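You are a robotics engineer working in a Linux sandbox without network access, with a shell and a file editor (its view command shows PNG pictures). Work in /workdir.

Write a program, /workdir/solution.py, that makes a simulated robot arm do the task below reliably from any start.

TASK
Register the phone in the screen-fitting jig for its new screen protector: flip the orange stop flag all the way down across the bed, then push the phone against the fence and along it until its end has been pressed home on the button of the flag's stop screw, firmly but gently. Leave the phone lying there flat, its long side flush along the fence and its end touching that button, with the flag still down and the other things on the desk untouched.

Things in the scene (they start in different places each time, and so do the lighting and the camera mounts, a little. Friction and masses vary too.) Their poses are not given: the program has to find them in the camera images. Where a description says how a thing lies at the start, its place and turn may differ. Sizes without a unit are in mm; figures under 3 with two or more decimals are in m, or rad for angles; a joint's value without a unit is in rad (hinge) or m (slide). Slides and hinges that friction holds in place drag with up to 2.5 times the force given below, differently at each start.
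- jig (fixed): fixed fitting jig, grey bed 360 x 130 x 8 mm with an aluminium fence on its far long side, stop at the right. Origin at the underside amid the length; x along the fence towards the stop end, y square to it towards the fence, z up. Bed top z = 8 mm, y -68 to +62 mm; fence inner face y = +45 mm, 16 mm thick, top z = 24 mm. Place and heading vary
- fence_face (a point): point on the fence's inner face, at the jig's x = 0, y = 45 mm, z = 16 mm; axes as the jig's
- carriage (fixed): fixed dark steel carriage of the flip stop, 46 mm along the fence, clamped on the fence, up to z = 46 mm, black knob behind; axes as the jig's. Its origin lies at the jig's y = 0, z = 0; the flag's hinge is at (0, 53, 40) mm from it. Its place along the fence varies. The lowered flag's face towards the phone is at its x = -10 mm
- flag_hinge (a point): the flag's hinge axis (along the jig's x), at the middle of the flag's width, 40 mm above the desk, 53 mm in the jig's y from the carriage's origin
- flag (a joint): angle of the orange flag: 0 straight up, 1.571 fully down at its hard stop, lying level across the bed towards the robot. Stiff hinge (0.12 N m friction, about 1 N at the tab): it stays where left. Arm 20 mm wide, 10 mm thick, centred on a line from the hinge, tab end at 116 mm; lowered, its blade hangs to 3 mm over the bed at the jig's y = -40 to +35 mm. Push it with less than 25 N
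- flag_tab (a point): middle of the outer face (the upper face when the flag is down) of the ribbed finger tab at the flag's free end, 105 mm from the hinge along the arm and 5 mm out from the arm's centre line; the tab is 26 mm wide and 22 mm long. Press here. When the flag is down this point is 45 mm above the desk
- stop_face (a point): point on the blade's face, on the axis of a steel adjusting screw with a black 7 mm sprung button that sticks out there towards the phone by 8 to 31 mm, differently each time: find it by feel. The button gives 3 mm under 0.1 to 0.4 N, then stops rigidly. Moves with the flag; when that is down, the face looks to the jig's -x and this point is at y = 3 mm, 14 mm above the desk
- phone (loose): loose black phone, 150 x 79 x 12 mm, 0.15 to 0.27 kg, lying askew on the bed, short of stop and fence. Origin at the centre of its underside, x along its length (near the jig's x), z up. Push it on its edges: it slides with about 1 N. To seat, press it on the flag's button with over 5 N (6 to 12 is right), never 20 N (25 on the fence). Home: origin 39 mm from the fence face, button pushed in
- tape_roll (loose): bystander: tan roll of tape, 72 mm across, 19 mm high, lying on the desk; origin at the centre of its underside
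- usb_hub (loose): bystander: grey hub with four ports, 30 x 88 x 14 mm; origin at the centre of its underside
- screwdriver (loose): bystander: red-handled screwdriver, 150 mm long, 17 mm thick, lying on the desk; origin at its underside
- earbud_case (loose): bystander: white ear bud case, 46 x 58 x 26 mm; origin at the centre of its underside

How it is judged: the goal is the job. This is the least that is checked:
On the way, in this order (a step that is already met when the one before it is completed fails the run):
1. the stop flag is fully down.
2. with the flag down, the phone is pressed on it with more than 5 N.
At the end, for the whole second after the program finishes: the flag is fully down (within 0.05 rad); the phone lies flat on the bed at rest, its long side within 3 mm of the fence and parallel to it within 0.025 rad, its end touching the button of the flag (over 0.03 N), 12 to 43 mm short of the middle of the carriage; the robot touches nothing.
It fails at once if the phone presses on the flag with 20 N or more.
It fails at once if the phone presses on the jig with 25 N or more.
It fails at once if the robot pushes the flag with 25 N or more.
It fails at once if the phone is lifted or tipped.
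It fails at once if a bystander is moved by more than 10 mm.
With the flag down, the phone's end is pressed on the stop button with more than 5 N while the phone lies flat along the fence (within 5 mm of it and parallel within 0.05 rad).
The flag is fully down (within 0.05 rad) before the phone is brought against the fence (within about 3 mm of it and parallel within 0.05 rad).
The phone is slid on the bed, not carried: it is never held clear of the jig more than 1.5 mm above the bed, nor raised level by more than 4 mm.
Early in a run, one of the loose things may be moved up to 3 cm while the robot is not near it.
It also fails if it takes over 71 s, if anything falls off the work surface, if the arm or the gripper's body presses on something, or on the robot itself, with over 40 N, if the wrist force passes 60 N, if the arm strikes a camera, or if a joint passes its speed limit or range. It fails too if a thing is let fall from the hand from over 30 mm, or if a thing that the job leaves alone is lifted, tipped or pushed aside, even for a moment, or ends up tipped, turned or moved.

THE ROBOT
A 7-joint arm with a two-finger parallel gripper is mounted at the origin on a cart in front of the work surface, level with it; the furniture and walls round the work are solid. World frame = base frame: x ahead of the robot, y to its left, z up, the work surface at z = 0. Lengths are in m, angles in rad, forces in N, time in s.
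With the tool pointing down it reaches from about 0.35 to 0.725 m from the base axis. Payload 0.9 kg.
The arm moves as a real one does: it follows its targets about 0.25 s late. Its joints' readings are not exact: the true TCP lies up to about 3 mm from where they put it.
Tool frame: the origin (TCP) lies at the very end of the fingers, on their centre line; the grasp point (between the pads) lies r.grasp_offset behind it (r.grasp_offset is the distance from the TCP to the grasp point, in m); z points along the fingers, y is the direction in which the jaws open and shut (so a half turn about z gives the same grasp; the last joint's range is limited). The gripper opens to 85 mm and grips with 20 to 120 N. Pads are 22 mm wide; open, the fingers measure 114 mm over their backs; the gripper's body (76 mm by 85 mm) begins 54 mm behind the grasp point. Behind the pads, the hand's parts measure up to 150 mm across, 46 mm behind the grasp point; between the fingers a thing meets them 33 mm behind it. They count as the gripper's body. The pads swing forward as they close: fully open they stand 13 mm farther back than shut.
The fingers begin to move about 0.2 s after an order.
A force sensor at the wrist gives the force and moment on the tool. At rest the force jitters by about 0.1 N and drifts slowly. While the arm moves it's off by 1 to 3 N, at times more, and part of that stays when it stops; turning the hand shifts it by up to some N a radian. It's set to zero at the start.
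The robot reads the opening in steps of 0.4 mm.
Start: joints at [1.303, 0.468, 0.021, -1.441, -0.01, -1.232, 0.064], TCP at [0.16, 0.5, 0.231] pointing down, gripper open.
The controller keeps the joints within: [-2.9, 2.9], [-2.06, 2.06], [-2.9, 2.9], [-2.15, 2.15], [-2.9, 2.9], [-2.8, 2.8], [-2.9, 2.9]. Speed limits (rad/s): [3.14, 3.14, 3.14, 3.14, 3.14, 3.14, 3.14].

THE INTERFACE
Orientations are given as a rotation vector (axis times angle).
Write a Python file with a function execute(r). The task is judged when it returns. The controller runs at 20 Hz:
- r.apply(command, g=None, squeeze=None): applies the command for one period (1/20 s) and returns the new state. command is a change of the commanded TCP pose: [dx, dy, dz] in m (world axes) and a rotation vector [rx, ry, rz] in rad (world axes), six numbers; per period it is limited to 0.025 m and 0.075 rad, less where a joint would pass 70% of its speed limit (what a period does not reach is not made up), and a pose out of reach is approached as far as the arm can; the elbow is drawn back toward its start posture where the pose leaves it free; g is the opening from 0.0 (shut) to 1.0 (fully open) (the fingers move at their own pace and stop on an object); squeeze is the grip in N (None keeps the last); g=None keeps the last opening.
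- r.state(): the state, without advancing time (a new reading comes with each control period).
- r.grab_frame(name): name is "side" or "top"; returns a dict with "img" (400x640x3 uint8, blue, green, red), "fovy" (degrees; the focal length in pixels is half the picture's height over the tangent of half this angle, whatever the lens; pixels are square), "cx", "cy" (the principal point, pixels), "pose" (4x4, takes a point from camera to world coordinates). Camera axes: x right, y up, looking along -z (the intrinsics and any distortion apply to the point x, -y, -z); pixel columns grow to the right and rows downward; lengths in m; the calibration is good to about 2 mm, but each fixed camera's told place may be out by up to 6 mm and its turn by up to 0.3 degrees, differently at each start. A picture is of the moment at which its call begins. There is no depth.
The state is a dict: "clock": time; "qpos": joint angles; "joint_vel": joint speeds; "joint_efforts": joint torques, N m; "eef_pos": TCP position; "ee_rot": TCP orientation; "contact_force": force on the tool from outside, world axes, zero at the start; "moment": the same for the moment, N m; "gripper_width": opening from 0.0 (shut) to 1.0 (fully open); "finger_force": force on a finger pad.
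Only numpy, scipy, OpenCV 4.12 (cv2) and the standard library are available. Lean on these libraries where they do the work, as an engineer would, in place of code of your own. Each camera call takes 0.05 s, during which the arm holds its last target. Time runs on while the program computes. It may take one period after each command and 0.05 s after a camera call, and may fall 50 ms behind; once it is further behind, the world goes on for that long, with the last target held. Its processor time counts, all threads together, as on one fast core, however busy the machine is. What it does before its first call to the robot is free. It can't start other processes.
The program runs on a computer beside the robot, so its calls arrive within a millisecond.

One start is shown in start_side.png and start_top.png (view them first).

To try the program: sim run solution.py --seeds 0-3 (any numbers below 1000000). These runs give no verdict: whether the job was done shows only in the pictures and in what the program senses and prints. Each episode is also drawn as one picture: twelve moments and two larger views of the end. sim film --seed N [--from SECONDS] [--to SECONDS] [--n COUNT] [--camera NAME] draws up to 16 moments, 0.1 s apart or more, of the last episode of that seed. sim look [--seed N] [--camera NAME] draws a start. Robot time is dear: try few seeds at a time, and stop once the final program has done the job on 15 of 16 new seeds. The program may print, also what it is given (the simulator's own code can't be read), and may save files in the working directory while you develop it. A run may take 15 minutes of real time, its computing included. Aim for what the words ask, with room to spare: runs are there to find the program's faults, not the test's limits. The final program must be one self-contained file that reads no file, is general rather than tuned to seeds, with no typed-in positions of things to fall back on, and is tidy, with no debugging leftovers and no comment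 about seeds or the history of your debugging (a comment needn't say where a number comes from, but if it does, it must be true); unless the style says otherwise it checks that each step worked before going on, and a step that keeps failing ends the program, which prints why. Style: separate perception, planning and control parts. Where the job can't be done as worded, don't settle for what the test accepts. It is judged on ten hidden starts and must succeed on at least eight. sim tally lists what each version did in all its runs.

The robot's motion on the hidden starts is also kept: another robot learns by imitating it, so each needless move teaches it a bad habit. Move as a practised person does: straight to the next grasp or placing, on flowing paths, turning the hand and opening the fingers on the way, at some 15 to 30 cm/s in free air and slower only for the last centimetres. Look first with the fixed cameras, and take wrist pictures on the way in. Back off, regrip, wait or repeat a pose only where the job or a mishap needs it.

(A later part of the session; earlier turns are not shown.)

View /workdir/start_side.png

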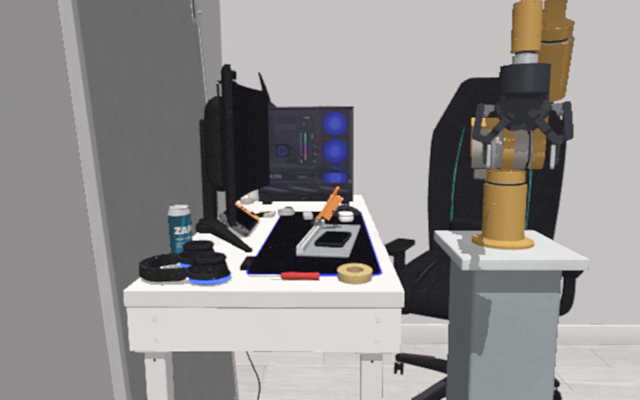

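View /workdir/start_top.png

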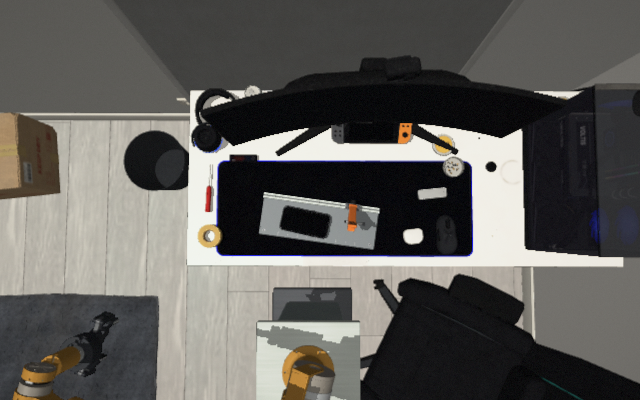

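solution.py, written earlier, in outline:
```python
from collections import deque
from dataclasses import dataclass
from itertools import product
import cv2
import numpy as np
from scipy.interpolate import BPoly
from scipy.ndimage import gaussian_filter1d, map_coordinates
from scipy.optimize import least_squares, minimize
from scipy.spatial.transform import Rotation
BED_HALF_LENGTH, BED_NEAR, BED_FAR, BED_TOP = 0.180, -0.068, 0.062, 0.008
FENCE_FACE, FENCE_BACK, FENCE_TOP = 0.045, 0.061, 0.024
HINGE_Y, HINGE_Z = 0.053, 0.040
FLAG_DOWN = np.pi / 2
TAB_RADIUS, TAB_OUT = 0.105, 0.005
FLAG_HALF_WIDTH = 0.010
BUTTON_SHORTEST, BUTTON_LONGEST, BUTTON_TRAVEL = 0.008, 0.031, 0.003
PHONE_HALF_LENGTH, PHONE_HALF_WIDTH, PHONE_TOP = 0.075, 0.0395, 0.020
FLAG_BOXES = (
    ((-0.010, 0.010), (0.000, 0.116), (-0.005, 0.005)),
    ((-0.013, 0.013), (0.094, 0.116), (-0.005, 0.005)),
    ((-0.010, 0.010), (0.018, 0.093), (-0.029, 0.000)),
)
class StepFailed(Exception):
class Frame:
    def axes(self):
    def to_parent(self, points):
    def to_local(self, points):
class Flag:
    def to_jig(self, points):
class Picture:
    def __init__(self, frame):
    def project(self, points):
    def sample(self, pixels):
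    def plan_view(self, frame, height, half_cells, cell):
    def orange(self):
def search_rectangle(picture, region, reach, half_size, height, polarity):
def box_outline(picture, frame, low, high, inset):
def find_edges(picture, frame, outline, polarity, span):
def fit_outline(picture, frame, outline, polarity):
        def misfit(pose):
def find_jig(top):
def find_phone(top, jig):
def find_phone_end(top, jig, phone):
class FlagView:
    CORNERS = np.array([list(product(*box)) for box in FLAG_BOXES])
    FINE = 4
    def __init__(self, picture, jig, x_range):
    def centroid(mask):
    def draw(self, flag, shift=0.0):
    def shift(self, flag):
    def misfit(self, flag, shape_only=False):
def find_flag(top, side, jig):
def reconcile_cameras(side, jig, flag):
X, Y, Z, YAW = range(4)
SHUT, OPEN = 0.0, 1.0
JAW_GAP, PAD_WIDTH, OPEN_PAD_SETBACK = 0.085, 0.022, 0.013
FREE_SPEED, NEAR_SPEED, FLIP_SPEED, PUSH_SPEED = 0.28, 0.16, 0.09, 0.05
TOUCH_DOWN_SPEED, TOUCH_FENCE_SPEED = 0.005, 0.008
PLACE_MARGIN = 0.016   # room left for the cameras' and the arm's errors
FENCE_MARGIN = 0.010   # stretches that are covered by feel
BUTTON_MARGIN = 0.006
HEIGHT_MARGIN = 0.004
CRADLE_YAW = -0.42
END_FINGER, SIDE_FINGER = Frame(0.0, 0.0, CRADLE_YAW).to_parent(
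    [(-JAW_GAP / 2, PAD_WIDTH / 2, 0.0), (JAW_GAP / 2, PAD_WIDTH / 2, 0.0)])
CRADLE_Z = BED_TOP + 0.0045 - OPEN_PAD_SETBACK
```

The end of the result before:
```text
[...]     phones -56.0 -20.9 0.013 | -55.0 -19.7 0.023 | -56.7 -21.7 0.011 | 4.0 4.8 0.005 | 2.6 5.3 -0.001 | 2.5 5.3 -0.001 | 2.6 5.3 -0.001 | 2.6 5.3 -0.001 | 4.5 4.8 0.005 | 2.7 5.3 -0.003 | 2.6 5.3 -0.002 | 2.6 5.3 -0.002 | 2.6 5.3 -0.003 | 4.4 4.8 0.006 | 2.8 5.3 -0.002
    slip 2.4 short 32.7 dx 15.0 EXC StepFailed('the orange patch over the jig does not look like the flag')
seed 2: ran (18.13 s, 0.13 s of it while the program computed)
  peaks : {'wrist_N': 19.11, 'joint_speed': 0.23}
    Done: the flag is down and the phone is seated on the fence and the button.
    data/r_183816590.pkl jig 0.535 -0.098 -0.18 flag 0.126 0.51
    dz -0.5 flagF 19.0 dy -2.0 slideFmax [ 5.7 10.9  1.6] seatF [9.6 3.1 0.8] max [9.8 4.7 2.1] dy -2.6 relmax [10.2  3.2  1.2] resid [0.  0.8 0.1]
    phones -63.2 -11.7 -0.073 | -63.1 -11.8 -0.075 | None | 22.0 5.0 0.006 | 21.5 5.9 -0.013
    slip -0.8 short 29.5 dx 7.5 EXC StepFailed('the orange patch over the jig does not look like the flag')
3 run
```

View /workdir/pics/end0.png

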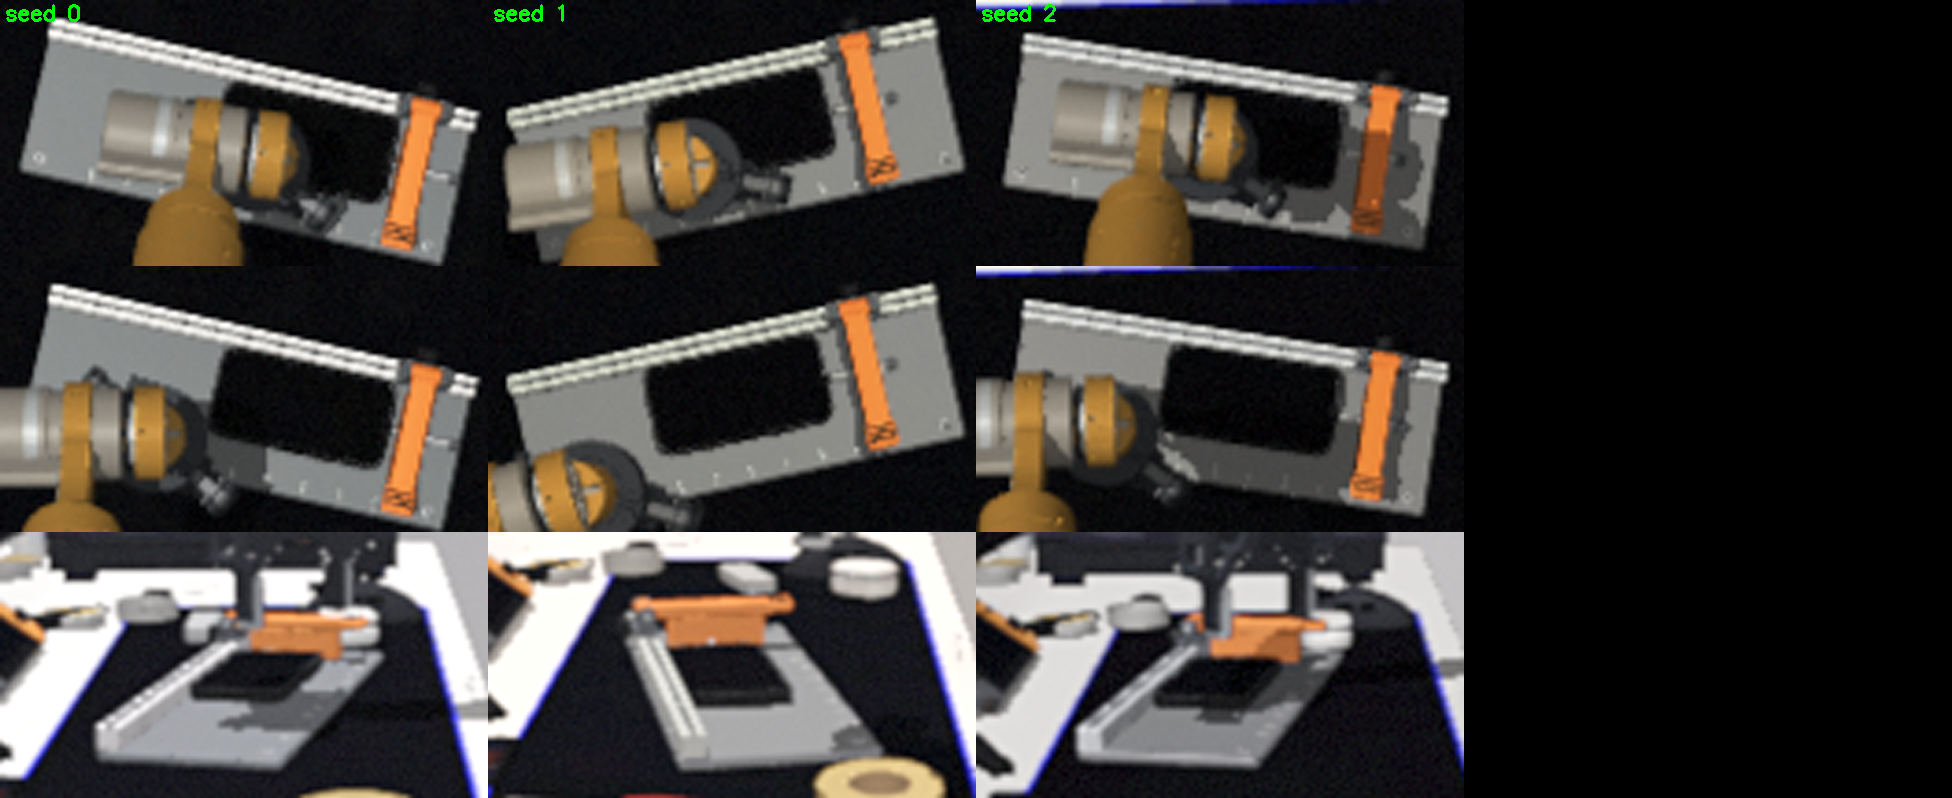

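```bash
cd /workdir; python3 an.py d data/r_184594768.pkl 2.8 19 2; echo; python3 an.py d data/r_183054957.pkl 25 30 2
```

```bash
cd /workdir; cat > v3.py <<'E'
import pickle,sys
from solution import *
np.set_printoptions(precision=0,suppress=True,linewidth=250)
rows=[]
for f in sys.argv[1:]:
    log,pics,j,aj,fl=pickle.load(open(f,'rb'));jig=Frame(**j)
    tops=[Picture(f) for n,t,f in pics if n=='top'];row=[]
    for P in (tops[2],tops[3],tops[4]):
        c=(P.project(jig.to_parent([fl['x']-.03,0,0.02]))-(20,17)).astype(int);row.append(cv2.resize((255*(P.image[c[1]:c[1]+34,c[0]:c[0]+40]/255)**.6).astype(np.uint8),None,fx=14,fy=14,interpolation=cv2.INTER_NEAREST))
        xs=fl['x']+np.arange(-.045,-.009,.001)
        for ys in ([.003],np.r_[np.linspace(-.022,-.006,9),np.linspace(.012,.032,9)]):
            print(np.mean([P.sample(P.project(jig.to_parent([(x,y,.017) for x in xs]))) for y in ys],0))
    print();rows.append(np.hstack(row))
cv2.imwrite('pics/z.png',np.vstack(rows))
E
python3 v3.py data/r_184594768.pkl data/r_183054957.pkl data/r_183816590.pkl
```

View /workdir/pics/z.png

```text
2.85 er_flag.follow [  3.7 -82.1 195.2] [52.4 41.4 -8.3] [-3.8 -4.6 -1.1] 0.00
2.95 er_flag.follow [ 25.3 -65.1 193. ] [52.4 41.4 -9.3] [-2.1 -4.7 -0.9] 0.00
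3.05 er_flag.follow [ 46.9 -48.  190.4] [ 52.2  41.3 -11. ] [-4.3 -3.8 -1.8] 0.00
3.15 er_flag.follow [ 68.5 -31.  187.4] [ 49.7  39.3 -15.4] [-2.6 -4.4  0.4] 0.00
3.25 er_flag.follow [ 89.5 -14.7 182.8] [ 41.3  32.3 -23. ] [-3.8 -4.5 -0.9] 0.00
3.35 er_flag.follow [108.   -1.  175.4] [ 27.6  20.  -29.6] [-2.1  0.2  0.3] 0.00
3.45 er_flag.follow [121.5   7.1 164.8] [ 14.8   7.1 -30.3] [-0.4  0.6 -0.4] 0.00
3.55 er_flag.follow [129.5  11.9 153.6] [  6.8  -5.1 -26.1] [-1.1 -0.7  2. ] 0.00
3.65 er_flag.follow [132.4  12.2 143.3] [  3.8 -13.  -20.9] [-0.3  0.7  1.7] 0.00
3.75 er_flag.follow [133.4   7.4 134. ] [  2.9 -15.2 -16.9] [0.3 0.4 1.4] 0.00
3.85 er_flag.follow [134.5   0.8 125.2] [  1.7 -15.3 -14. ] [ 0.  -0.4  0.9] 0.00
3.95 er_flag.follow [135.   -5.6 118.5] [  1.2 -15.  -13.8] [ 1.6  0.6 -2. ] -0.00
4.05 er_flag.follow [135.1 -11.1 113.5] [  1.1 -15.1 -15.6] [ 1.5 -0.4 -2.1] -0.00
4.15 er_flag.follow [135.2 -16.9 107.4] [  1.  -14.2 -16.9] [ 1.1 -1.4 -0.9] -0.00
4.25 er_flag.follow [135.3 -22.5 100.6] [  1.  -13.  -17.8] [ 1.3 -2.3 -1. ] -0.00
4.35 er_flag.follow [135.6 -27.6  93.7] [  0.7 -11.6 -18.9] [ 0.9 -2.3  0.6] -0.00
4.45 er_flag.follow [136.  -31.9  87.3] [  0.3 -10.1 -20.2] [ 1.8 -2.5  0.4] -0.00
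4.55 er_flag.follow [136.2 -35.6  80.5] [  0.1  -8.4 -19.6] [ 2.  -2.9 -0.1] -0.00
4.65 er_flag.follow [136.3 -39.1  72.6] [ -0.   -6.  -15.9] [ 0.5 -2.7 -0.2] -0.00
4.80 ower_flag.feel [136.3 -42.9  63.1] [-0.1 -2.8 -9.7] [-0.3 -1.7 -0.2] -0.00
4.90 ower_flag.feel [136.3 -44.2  59. ] [-0.  -1.9 -8.6] [-0.2 -2.2 -1.1] -0.00
5.00 ower_flag.feel [136.3 -45.   55.6] [-0.  -1.4 -7.2] [-0.5 -2.1 -1.1] -0.00
5.10 ower_flag.feel [136.2 -45.6  52.8] [ 0.1 -0.8 -5.3] [-0.5 -1.1 -0.5] -0.00
5.20 ower_flag.feel [136.1 -46.1  50.6] [ 0.1 -0.4 -3.6] [-1.2 -1.4 -0.7] 0.00
5.30 ower_flag.feel [136.1 -46.3  49.2] [ 0.1 -0.2 -2.7] [-0.7 -1.8 -0.9] 0.00
5.40 ower_flag.feel [136.1 -46.4  48.3] [ 0.2 -0.1 -2.3] [-0.5 -1.  -0.7] 0.00
5.50 ower_flag.feel [136.1 -46.4  47.5] [ 0.2 -0.1 -2.1] [-1.2 -1.  -1. ] 0.00
5.60 ower_flag.feel [136.1 -46.5  46.9] [ 0.2 -0.  -1.9] [-1.3 -1.1 -1.2] 0.00
5.70 ower_flag.feel [136.1 -46.5  46.2] [ 0.2  0.  -1.8] [-1.2 -1.  -1.3] 0.00
5.80 ower_flag.feel [136.1 -46.5  45.6] [ 0.2  0.1 -1.7] [-1.3 -1.3 -1.2] 0.00
5.90 ower_flag.feel [136.  -46.6  45.1] [ 0.3  0.2 -1.6] [-1.5 -1.1 -1.6] 0.00
6.00 ower_flag.feel [136.  -46.6  44.6] [ 0.2  0.2 -1.6] [-0.5 -0.6 -6.2] 0.00
6.10 e_phone.follow [136.1 -46.6  44.3] [-0.4  0.2 -0.5] [  0.6   1.5 -13.5] 0.00
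6.20 e_phone.follow [136.  -46.6  44.1] [-4.8  0.   4. ] [  0.3   2.6 -18.6] 0.00
6.30 e_phone.follow [135.8 -46.7  44.6] [-16.3  -0.3  10.6] [-3.3 -0.8 -1.9] 0.00
6.40 e_phone.follow [130.5 -48.5  46.3] [-29.3   0.9  15.2] [-0.8  1.1  2.2] 0.00
6.50 e_phone.follow [118.2 -48.1  51.3] [-37.7  -0.2  13.5] [-1.1  2.   1.6] 0.00
6.60 e_phone.follow [103.4 -47.9  56.4] [-44.1  -1.1   9.7] [-1.4  1.   1.3] 0.07
6.70 e_phone.follow [ 85.7 -48.2  60. ] [-47.5  -1.5   6.2] [-0.3 -1.8 -0.4] 0.24
6.80 e_phone.follow [ 66.  -48.7  62.1] [-48.9  -1.7   3.4] [-1.4  0.9  1.3] 0.42
6.90 e_phone.follow [ 45.7 -49.3  63. ] [-49.6  -1.8   1.1] [-0.9  1.3 -1.5] 0.59
7.00 e_phone.follow [ 25.  -50.4  63.4] [-49.9  -1.4  -1.4] [-0.6  0.5  0.4] 0.76
7.10 e_phone.follow [  4.3 -52.3  63.2] [-50.1  -0.2  -4.2] [-0.2  0.3 -0.4] 0.93
7.20 e_phone.follow [-16.4 -53.4  61.6] [-50.1   0.3  -6.6] [-1.2  1.3  0.5] 1.00
7.35 e_phone.follow [-46.9 -55.1  57.3] [-39.4   1.3  -8.2] [-0.6 -0.7 -0.2] 1.00
7.45 e_phone.follow [-63.7 -56.2  53.8] [-38.3   1.6 -13.1] [0.2 1.6 0.7] 1.00
7.55 e_phone.follow [-79.4 -56.7  48.9] [-31.2   1.4 -17.4] [-0.4 -0.3  1.1] 1.00
7.65 e_phone.follow [-91.9 -57.2  42.3] [-21.1   1.4 -19.4] [-1.7  1.6  1.2] 1.00
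7.75 e_phone.follow [-99.9 -57.6  34.6] [-13.2   1.7 -19.7] [-1.2  1.8  0.5] 1.00
7.85 o_fence.follow [-106.   -57.3   26.6] [ -6.9   1.5 -19.2] [-1.   0.2  0.5] 1.00
7.95 o_fence.follow [-109.7  -56.1   19. ] [ -2.1   1.3 -17. ] [-1.3  1.1  0.6] 1.00
8.05 o_fence.follow [-112.9  -55.1   12.2] [  3.4   2.3 -12.7] [-0.7  1.   1.7] 1.00
8.15 o_fence.follow [-113.6  -53.9    6.9] [ 7.4  3.9 -7.8] [-1.7  1.5  1.1] 1.00
8.25 o_fence.follow [-111.2  -52.3    3.5] [ 8.2  5.4 -4.4] [-1.1 -0.5  0.2] 1.00
8.35 o_fence.follow [-107.5  -51.     1.3] [ 7.6  7.2 -2.3] [-1.6  0.2 -0.5] 1.00
8.45 _to_fence.feel [-103.7  -49.5   -0.1] [ 6.2  9.8 -0.9] [-0.9  0.8  0. ] 1.00
8.55 _to_fence.feel [-101.2  -45.1   -0.3] [ 5.2  8.6 -0.6] [-0.9 -0.4  0.6] 1.00
8.65 _to_fence.feel [-99.1 -41.1  -0.3] [ 3.6  6.5 -0.6] [-2.  -0.5  1. ] 1.00
8.75 _to_fence.feel [-97.6 -38.3  -0.4] [ 2.1  4.8 -0.5] [-0.2 -0.3 -0. ] 1.00
8.85 _to_fence.feel [-96.7 -36.2  -0.4] [ 1.3  3.5 -0.5] [-0.3  0.7  0.5] 1.00
8.95 _to_fence.feel [-96.3 -34.6  -0.4] [ 0.8  2.7 -0.5] [-0.9  1.1  0.2] 1.00
9.05 _to_fence.feel [-96.1 -33.4  -0.4] [ 0.6  2.3 -0.5] [-1.2  0.7  0.1] 1.00
9.15 _to_fence.feel [-96.  -32.4  -0.4] [ 0.5  2.1 -0.6] [-0.7  0.2  0.2] 1.00
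9.25 _to_fence.feel [-95.9 -31.5  -0.3] [ 0.5  2.  -0.6] [-0.7  0.4  0.1] 1.00
9.35 _to_fence.feel [-95.8 -30.7  -0.4] [ 0.4  2.  -0.6] [-0.8  0.3  0.3] 1.00
9.45 _to_fence.feel [-95.7 -30.   -0.4] [ 0.2  2.1 -0.5] [-0.9  0.6  0.1] 1.00
9.55 _to_fence.feel [-95.7 -29.1  -0.4] [ 0.2  2.  -0.6] [-1.   0.4  0.5] 1.00
9.65 _to_fence.feel [-95.7 -28.2  -0.4] [ 0.3  1.9 -0.6] [-1.4  0.2  0.2] 1.00
9.75 _to_fence.feel [-95.8 -27.4  -0.3] [ 0.3  1.9 -0.6] [-1.5  0.6  0.5] 1.00
9.85 _to_fence.feel [-95.8 -26.6  -0.3] [ 0.3  1.9 -0.6] [-1.   0.3  0.1] 1.00
9.95 _to_fence.feel [-95.8 -25.8  -0.3] [ 0.4  1.8 -0.6] [-1.   0.5  0.3] 1.00
10.05 _to_fence.feel [-95.8 -25.1  -0.4] [ 0.3  2.  -0.6] [-1.   1.3  0.6] 1.00
10.15 _to_fence.feel [-95.7 -25.   -0.5] [ 0.3  2.6 -0.4] [-0.6  2.5 -0.3] 1.00
10.25 _button.follow [-95.7 -24.8  -0.6] [ 0.3  2.8 -0.3] [-0.7  4.8 -1.7] 1.00
10.35 _button.follow [-95.7 -24.6  -0.7] [ 1.   2.6 -0.3] [-0.6  5.9 -2.6] 1.00
10.45 _button.follow [-95.6 -24.6  -0.9] [ 3.4  2.4 -0.2] [ 0.7  7.  -4.2] 1.00
10.55 _button.follow [-95.4 -24.5  -1. ] [7.4 2.  0. ] [ 2.9  8.7 -7.7] 1.00
10.65 _button.follow [-94.6 -24.3  -1.3] [11.5  1.5  0.4] [  4.1  10.2 -10. ] 1.00
10.75 _button.follow [-91.1 -24.7  -2. ] [12.9  1.4  1.1] [ 2.4  8.1 -7. ] 1.00
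10.85 _button.follow [-86.6 -24.7  -2.3] [13.3  1.2  1.6] [ 2.4  8.  -6.1] 1.00
10.95 _button.follow [-81.9 -24.8  -2.2] [13.6  0.9  1.7] [ 2.3  6.2 -4.8] 1.00
11.05 _button.follow [-76.9 -24.8  -2.2] [13.5  0.8  1.8] [ 2.5  5.1 -3.7] 1.00
11.15 _button.follow [-71.9 -24.9  -2.1] [13.4  0.7  1.9] [ 1.6  6.1 -1.9] 1.00
11.25 _button.follow [-66.8 -24.9  -2. ] [13.3  0.6  2. ] [ 1.5  4.9 -1.3] 1.00
11.35 _button.follow [-61.8 -25.   -1.9] [13.2  0.5  2.1] [ 0.7  4.8 -0.2] 1.00
11.45 _button.follow [-56.6 -25.   -1.6] [12.9  0.4  1.9] [0.1 4.1 2.6] 1.00
11.55 _button.follow [-51.2 -24.9  -0.8] [12.4  0.3  1.2] [0.6 4.2 1.6] 1.00
11.65 to_button.feel [-46.1 -24.9  -0. ] [12.8  0.2  0.4] [0.7 4.2 0.5] 1.00
11.75 to_button.feel [-41.  -24.9   0.4] [13.1  0.1 -0.2] [-0.3  4.   1.2] 1.00
11.85 to_button.feel [-35.6 -24.9   0.6] [11.5  0.  -0.6] [-0.1  4.8  0.9] 1.00
11.95 to_button.feel [-30.7 -24.9   0.5] [ 8.6 -0.  -0.8] [0.3 3.2 2. ] 1.00
12.05 to_button.feel [-26.8 -24.9   0.5] [ 6.1 -0.1 -0.9] [0.6 4.7 2.2] 1.00
12.15 to_button.feel [-24.2 -24.9   0.3] [ 4.7 -0.2 -1. ] [0.6 3.9 1.6] 1.00
12.25 to_button.feel [-22.3 -24.9   0.2] [ 4.  -0.2 -1. ] [1.2 4.5 1.5] 1.00
12.35 to_button.feel [-20.7 -25.    0. ] [ 3.6 -0.3 -1. ] [1.1 4.2 1.6] 1.00
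12.45 to_button.feel [-19.3 -25.   -0.1] [ 3.4 -0.4 -1. ] [0.6 4.9 1. ] 1.00
12.55 to_button.feel [-18.  -25.   -0.3] [ 3.3 -0.4 -1. ] [1.  4.1 1.1] 1.00
12.65 to_button.feel [-16.8 -25.   -0.4] [ 3.2 -0.5 -0.9] [0.8 3.7 1.2] 1.00
12.75 to_button.feel [-15.6 -25.   -0.5] [ 3.2 -0.5 -0.9] [0.3 4.  1.1] 1.00
12.85 to_button.feel [-14.3 -25.   -0.6] [ 3.2 -0.5 -0.9] [0.5 3.5 1.3] 1.00
12.95 to_button.feel [-13.1 -25.1  -0.7] [ 3.2 -0.5 -0.9] [0.1 3.1 1.2] 1.00
13.05 to_button.feel [-11.9 -25.1  -0.7] [ 3.3 -0.5 -0.8] [0.1 2.6 1.3] 1.00
13.15 to_button.feel [-10.6 -25.1  -0.8] [ 3.3 -0.4 -0.8] [0.2 2.1 1.4] 1.00
13.25 to_button.feel [ -9.4 -25.1  -0.8] [ 3.3 -0.4 -0.8] [0.3 2.4 1.3] 1.00
13.35 to_button.feel [ -8.1 -25.2  -0.9] [ 3.3 -0.3 -0.8] [0.1 2.1 1.2] 1.00
13.45 to_button.feel [ -6.9 -25.2  -0.9] [ 3.4 -0.3 -0.7] [0.6 2.8 0.9] 1.00
13.55 to_button.feel [ -5.6 -25.2  -0.9] [ 3.3 -0.2 -0.7] [0.5 2.5 1.4] 1.00
13.65 to_button.feel [ -4.3 -25.2  -1. ] [ 3.3 -0.2 -0.7] [0.1 2.4 1.7] 1.00
13.75 to_button.feel [ -3.1 -25.2  -1. ] [ 3.4 -0.1 -0.6] [0.2 2.2 1.4] 1.00
13.85 to_button.feel [ -1.8 -25.2  -1. ] [ 3.4 -0.1 -0.6] [0.2 2.2 1.3] 1.00
13.95 to_button.feel [ -0.5 -25.2  -1. ] [ 3.4 -0.  -0.6] [0.1 2.8 1.2] 1.00
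14.05 to_button.feel [  0.7 -25.2  -1. ] [ 3.4 -0.  -0.6] [0.6 2.6 1.4] 1.00
14.15 to_button.feel [  2.  -25.2  -1. ] [ 3.3  0.  -0.6] [0.9 2.5 1.4] 1.00
14.25 to_button.feel [  3.3 -25.2  -1. ] [ 3.3  0.1 -0.6] [0.2 2.2 1.4] 1.00
14.35 to_button.feel [  4.5 -25.2  -1. ] [ 3.3  0.1 -0.6] [0.2 2.2 1.4] 1.00
14.45 to_button.feel [  5.7 -25.2  -1. ] [ 3.4  0.1 -0.5] [0.4 2.5 1.6] 1.00
14.55 to_button.feel [  6.9 -25.2  -1. ] [ 3.4  0.2 -0.5] [0.6 2.4 1.4] 1.00
14.65 to_button.feel [  8.1 -25.1  -1. ] [ 3.4  0.2 -0.5] [0.9 2.7 1.6] 1.00
14.75 to_button.feel [  8.8 -25.1  -1. ] [ 3.9  0.2 -0.5] [2.8 3.  1.5] 1.00
14.85 to_button.feel [  9.5 -25.2  -1.1] [ 4.1  0.2 -0.4] [4.3 3.2 1.7] 1.00
14.95 to_button.feel [ 10.  -25.2  -1.1] [ 4.3  0.2 -0.4] [5.4 3.3 1.7] 1.00
15.05 to_button.feel [ 10.4 -25.2  -1.1] [ 4.4  0.2 -0.3] [6.5 3.3 1.3] 1.00
15.15 to_button.feel [ 10.7 -25.2  -1.1] [ 4.5  0.1 -0.3] [7.3 3.8 1.6] 1.00
15.25 to_button.feel [ 11.  -25.2  -1.1] [ 4.6  0.1 -0.2] [8.7 3.5 1.3] 1.00
15.35 to_button.feel [ 11.  -25.2  -1.1] [ 4.6  0.1 -0.2] [9.  3.5 1.3] 1.00
15.45 to_button.feel [ 11.1 -25.2  -1.1] [ 4.7  0.1 -0.2] [9.9 3.5 1.4] 1.00
15.55 to_button.feel [ 11.2 -25.2  -1.1] [ 4.6  0.1 -0.2] [9.6 3.6 1.8] 1.00
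15.70 d_check.follow [ 11.2 -25.2  -1. ] [ 4.5 -0.  -0.3] [10.   3.7  1.5] 1.00
15.80 d_check.follow [ 11.2 -25.2  -1. ] [ 4.2 -0.2 -0.3] [10.1  3.3  1.7] 1.00
15.90 d_check.follow [ 11.2 -25.2  -1. ] [ 3.3 -0.7 -0.3] [10.2  3.1  1.7] 1.00
16.00 d_check.follow [ 11.2 -25.1  -1. ] [ 2.2 -1.4 -0.3] [10.3  3.3  1.4] 1.00
16.10 d_check.follow [ 10.9 -25.3  -1. ] [ 1.  -1.9 -0.3] [7.8 2.4 1.4] 1.00
16.20 d_check.follow [ 10.3 -25.8  -0.9] [-1.2 -1.8 -0.4] [6.3 2.8 2.3] 1.00
16.30 d_check.follow [  9.4 -26.3  -0.6] [-4.4 -1.5 -0.7] [4.4 2.8 1.6] 1.00
16.40 d_check.follow [  8.  -26.7  -0.4] [-7.9 -1.1 -0.9] [1.3 3.3 1.3] 1.00
16.50 d_check.follow [  6.  -26.6   0. ] [-12.5  -1.7  -0.1] [-0.9 -0.6  0.2] 1.00
16.60 d_check.follow [  2.1 -27.1   0.2] [-17.6  -2.6   4. ] [-1.7  0.   0.2] 1.00
16.70 d_check.follow [ -4.8 -28.5   0.8] [-21.   -4.2  11.8] [-0.7  0.6  0.9] 1.00
16.80 d_check.follow [-13.4 -30.4   4.7] [-21.8  -6.4  19.3] [-0.6 -0.7  0.6] 1.00
16.90 d_check.follow [-22.8 -32.6  12.3] [-20.7  -8.6  24. ] [-0.5 -1.7  0.5] 1.00
17.00 d_check.settle [-32.1 -35.1  22.5] [-18.8 -10.7  26.5] [-1.3 -0.2  0.5] 1.00
17.10 d_check.settle [-40.9 -38.1  34.1] [-16.  -11.6  25.9] [-0.5 -1.1 -0.7] 1.00
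17.20 d_check.settle [-48.8 -41.6  45.8] [-11.6 -10.4  20.7] [-1.5 -1.   0.7] 1.00
17.30 d_check.settle [-54.8 -45.8  55.5] [-6.6 -7.  13.1] [-0.7  1.1  0.2] 1.00
17.40 d_check.settle [-58.3 -48.8  62.1] [-3.2 -4.   6.6] [-1.   0.4  0.3] 1.00
17.50 d_check.settle [-60.1 -50.7  65.7] [-1.4 -2.1  3. ] [-0.9  0.   0.4] 1.00

25.04 to_button.feel [-47.7 -22.9  -1.5] [3.9 0.5 1. ] [4.2 4.2 0.3] 1.00
25.14 to_button.feel [-47.  -23.   -1.5] [4.  0.5 1.1] [4.3 3.5 0.1] 1.00
25.24 to_button.feel [-46.2 -23.   -1.5] [4.  0.4 1.2] [3.8 3.7 0.3] 1.00
25.34 to_button.feel [-45.4 -23.   -1.5] [3.9 0.4 1.3] [4.1 3.6 0.5] 1.00
25.44 to_button.feel [-44.7 -23.   -1.5] [3.9 0.4 1.3] [4.  3.7 0.3] 1.00
25.54 to_button.feel [-43.8 -23.   -1.5] [3.9 0.4 1.4] [3.9 3.5 0.9] 1.00
25.64 to_button.feel [-43.  -23.   -1.5] [3.8 0.3 1.5] [3.5 3.4 0.4] 1.00
25.74 to_button.feel [-42.2 -23.   -1.5] [3.9 0.3 1.6] [3.8 3.3 0.7] 1.00
25.84 to_button.feel [-41.2 -23.1  -1.5] [3.7 0.4 1.6] [4.  2.9 0.7] 1.00
25.94 to_button.feel [-40.2 -23.1  -1. ] [3.4 0.3 1.1] [3.5 3.2 1.1] 1.00
26.04 to_button.feel [-39.3 -23.   -0.3] [3.4 0.3 0.5] [3.4 3.4 1.3] 1.00
26.14 to_button.feel [-38.4 -23.    0. ] [ 3.4  0.2 -0. ] [3.5 3.8 1.7] 1.00
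26.24 to_button.feel [-37.6 -23.    0.1] [ 3.3  0.2 -0.2] [3.5 3.1 1.4] 1.00
26.34 to_button.feel [-36.7 -23.    0.1] [ 3.2  0.1 -0.4] [3.9 3.4 1. ] 1.00
26.44 to_button.feel [-35.8 -23.    0.1] [ 3.2  0.1 -0.5] [3.7 3.8 1.1] 1.00
26.54 to_button.feel [-35.  -22.9   0.1] [ 3.1  0.  -0.7] [3.9 4.1 1.1] 1.00
26.64 to_button.feel [-34.2 -22.9   0.1] [ 3.1 -0.1 -0.9] [4.3 3.9 0.6] 1.00
26.74 to_button.feel [-33.4 -22.9   0.1] [ 3.  -0.2 -1. ] [4.3 4.3 0.6] 1.00
26.84 to_button.feel [-32.7 -22.9   0.1] [ 3.  -0.3 -1.2] [4.5 4.5 0.4] 1.00
26.94 to_button.feel [-31.9 -22.9   0. ] [ 2.9 -0.3 -1.3] [4.6 4.2 0.5] 1.00
27.04 to_button.feel [-31.1 -22.9  -0. ] [ 2.9 -0.4 -1.4] [4.3 4.1 0.3] 1.00
27.14 to_button.feel [-30.4 -22.9  -0. ] [ 2.9 -0.5 -1.6] [4.  4.  0.6] 1.00
27.24 to_button.feel [-29.6 -22.9  -0.1] [ 2.9 -0.5 -1.7] [4.1 3.9 0.4] 1.00
27.34 to_button.feel [-28.9 -22.9  -0.1] [ 2.9 -0.6 -1.8] [4.  3.8 0.6] 1.00
27.44 to_button.feel [-28.1 -22.9  -0.1] [ 2.9 -0.6 -1.9] [4.6 4.2 0.6] 1.00
27.54 to_button.feel [-27.3 -22.9  -0.1] [ 2.8 -0.7 -2.1] [4.4 3.6 0.5] 1.00
27.64 to_button.feel [-26.5 -22.9  -0.1] [ 2.8 -0.8 -2.2] [4.5 3.8 1. ] 1.00
27.74 to_button.feel [-25.8 -22.9  -0.1] [ 2.7 -0.8 -2.3] [4.3 4.3 0.2] 1.00
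27.84 to_button.feel [-25.1 -22.9  -0.1] [ 2.8 -0.9 -2.4] [5.6 4.  0.5] 1.00
27.94 to_button.feel [-24.6 -22.9  -0.2] [ 2.8 -0.9 -2.6] [6.7 3.9 0.5] 1.00
28.04 to_button.feel [-24.1 -22.9  -0.2] [ 2.7 -1.  -2.7] [7.6 3.8 0.7] 1.00
28.14 to_button.feel [-23.7 -22.9  -0.2] [ 2.6 -1.  -2.8] [8.5 3.7 0.5] 1.00
28.24 to_button.feel [-23.4 -22.9  -0.2] [ 2.5 -1.1 -2.9] [9.1 3.9 0.6] 1.00
28.34 to_button.feel [-23.3 -22.9  -0.2] [ 2.4 -1.1 -3. ] [10.4  3.7  0.6] 1.00
28.44 to_button.feel [-23.2 -22.9  -0.3] [ 2.3 -1.1 -3.1] [10.8  3.7  0.4] 1.00
28.59 d_check.follow [-23.2 -23.   -0.3] [ 2.2 -1.2 -3. ] [11.   4.1  0.1] 1.00
28.69 d_check.follow [-23.2 -23.   -0.3] [ 1.9 -1.4 -3. ] [11.   4.2  0.1] 1.00
28.79 d_check.follow [-23.2 -22.9  -0.3] [ 1.1 -1.9 -3. ] [11.   3.9 -0.1] 1.00
28.89 d_check.follow [-23.4 -22.9  -0.4] [ 0.1 -2.7 -2.9] [ 9.   3.8 -0.1] 1.00
28.99 d_check.follow [-23.6 -23.   -0.5] [-1.2 -3.2 -2.8] [ 7.9  3.5 -0.8] 1.00
29.09 d_check.follow [-24.1 -23.5  -0.5] [-3.5 -3.  -2.9] [ 6.8  3.5 -0.1] 1.00
29.19 d_check.follow [-25.2 -24.   -0.4] [-6.5 -2.7 -2.9] [5.8 3.9 0. ] 1.00
29.29 d_check.follow [-26.7 -24.   -0.3] [-9.9 -2.8 -3. ] [2.3 2.5 0.5] 1.00
29.39 d_check.follow [-29.2 -23.3  -0.3] [-14.   -3.9  -1.9] [ 0.7 -0.2 -0.3] 1.00
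29.49 d_check.follow [-34.3 -23.9  -0.6] [-17.9  -4.8   2.8] [ 0.4  0.1 -0. ] 1.00
29.59 d_check.follow [-41.5 -25.6  -1. ] [-21.   -6.1  11.6] [ 0.  -1.7  0.6] 1.00
29.69 d_check.follow [-50.1 -28.9   1.7] [-21.8  -6.9  20.1] [ 0.7 -0.7  1.2] 1.00
29.79 d_check.follow [-59.4 -31.4   9.5] [-20.8  -8.8  24.8] [1.  0.6 0.6] 1.00
29.89 d_check.settle [-68.5 -34.4  19.9] [-19.1 -10.3  27. ] [ 0.7 -1.4 -0.1] 1.00
29.99 d_check.settle [-77.  -38.2  31.5] [-16.7 -10.4  26.5] [ 0.8 -1.4  0.4] 1.00
```

```text
[136. 136. 136. 135. 135. 136. 136. 136. 136. 136. 136. 135. 135. 135. 135. 135. 135. 135. 135. 135. 135. 135. 135. 127. 111.  94.  80.  75.  70.  75. 106. 135. 159. 144. 131. 117.]
[136. 136. 136. 136. 135. 135. 136. 136. 136. 136. 136. 136. 136. 136. 136. 135. 135. 135. 135. 135. 135. 135. 135. 135. 135. 135. 135. 135. 135. 135. 135. 133. 127. 119. 110. 104.]
[ 11.  11.  11.  11.  11.  10.   9.   9.   8.   8.   9.   9.   9.   9.  10.  11.  11.  11.  11.  11.  12.  13.  14.  15.  17.  19.  23.  32.  40.  52.  76.  98. 116. 105.  96.  87.]
[  9.  10.  10.  10.  10.  10.  10.  10.  10.  10.  10.  10.   9.   9.   9.   9.   9.   9.   9.   9.  10.  10.  11.  12.  13.  16.  22.  29.  37.  47.  63.  82.  97. 102. 100.  99.]
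[  7.   8.   8.   9.  10.   9.   8.   7.   8.   9.  10.   8.   6.   4.   6.   8.  10.  10.  10.  10.  12.  15.  19.  21.  22.  22.  27.  40.  52.  69.  99. 128. 149. 137. 124. 113.]
[ 10.   9.   8.   8.   9.   9.   9.   9.   8.   8.   9.   9.  10.  10.  10.   9.   9.   9.   9.  10.  10.  11.  12.  14.  20.  28.  37.  48.  64.  84. 104. 116. 120. 115. 108. 103.]

[140. 140. 140. 140. 140. 140. 130. 116. 102.  88.  72.  59.  65.  92. 119. 138. 147. 155. 162. 161. 161. 162. 167. 172. 177. 173. 166. 159. 143. 127. 111. 101.  95.  88.  94. 111.]
[140. 140. 140. 140. 140. 140. 140. 140. 140. 140. 140. 140. 140. 140. 140. 140. 140. 140. 140. 140. 140. 140. 140. 140. 138. 131. 120. 107.  96.  88.  82.  78.  75.  74.  76.  88.]
[  9.  10.  11.  11.  12.  13.  13.  13.  12.  13.  15.  16.  30.  57.  85. 104. 105. 106. 110. 123. 137. 150. 158. 166. 175. 172. 165. 159. 143. 126. 110. 100.  94.  87.  93. 110.]
[  8.   8.   8.   8.   8.   9.   9.   9.  10.  14.  22.  34.  49.  67.  87. 106. 121. 131. 136. 139. 140. 140. 140. 140. 138. 131. 120. 107.  96.  88.  82.  78.  76.  74.  77.  89.]
[ 11.  10.   9.  11.  14.  18.  19.  18.  17.  19.  21.  26.  44.  74. 102. 122. 132. 143. 152. 155. 158. 162. 166. 171. 176. 172. 165. 158. 142. 126. 110. 101.  94.  88.  94. 111.]
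[  9.   9.   8.   8.   8.   8.  10.  16.  26.  40.  56.  74.  95. 113. 125. 133. 137. 139. 140. 140. 141. 140. 140. 140. 138. 131. 120. 107.  96.  87.  81.  78.  75.  74.  76.  88.]

[108. 111. 111. 110. 109. 108. 105. 103.  97.  85.  73.  62.  52.  43.  37.  55.  72.  89.  93.  97. 100. 100. 101. 101. 101.  99.  97.  96.  96.  95.  93.  91.  88.  83.  76.  68.]
[104. 104. 103. 103. 103. 103. 103. 103. 103. 103. 103. 103. 103. 103. 103. 103. 103. 103. 103. 103. 103. 103. 103. 103. 103. 103. 103. 103. 103. 103. 103. 101.  97.  92.  86.  83.]
[ 3.  4.  4.  4.  4.  4.  4.  4.  5.  6.  7.  9. 11. 14. 18. 30. 41. 53. 55. 57. 58. 66. 74. 83. 88. 89. 91. 92. 92. 93. 92. 90. 87. 82. 74. 66.]
[ 5.  5.  5.  5.  5.  5.  5.  5.  5.  5.  5.  8. 13. 19. 26. 34. 43. 52. 60. 65. 70. 75. 79. 82. 83. 83. 83. 84. 84. 85. 86. 85. 82. 78. 72. 70.]
[  5.   5.   5.   4.   4.   5.   9.  13.  16.  18.  19.  20.  23.  25.  31.  60.  88. 115. 126. 135. 144. 141. 136. 131. 127. 122. 117. 114. 111. 109. 110. 118. 126. 129. 118. 109.]
[  5.   5.   5.   5.   5.   5.   5.   6.   9.  15.  22.  29.  35.  41.  49.  57.  64.  69.  76.  85.  92.  97. 100. 102. 103. 103. 103. 103. 103. 103. 102. 101.  98.  92.  87.  86.]
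```

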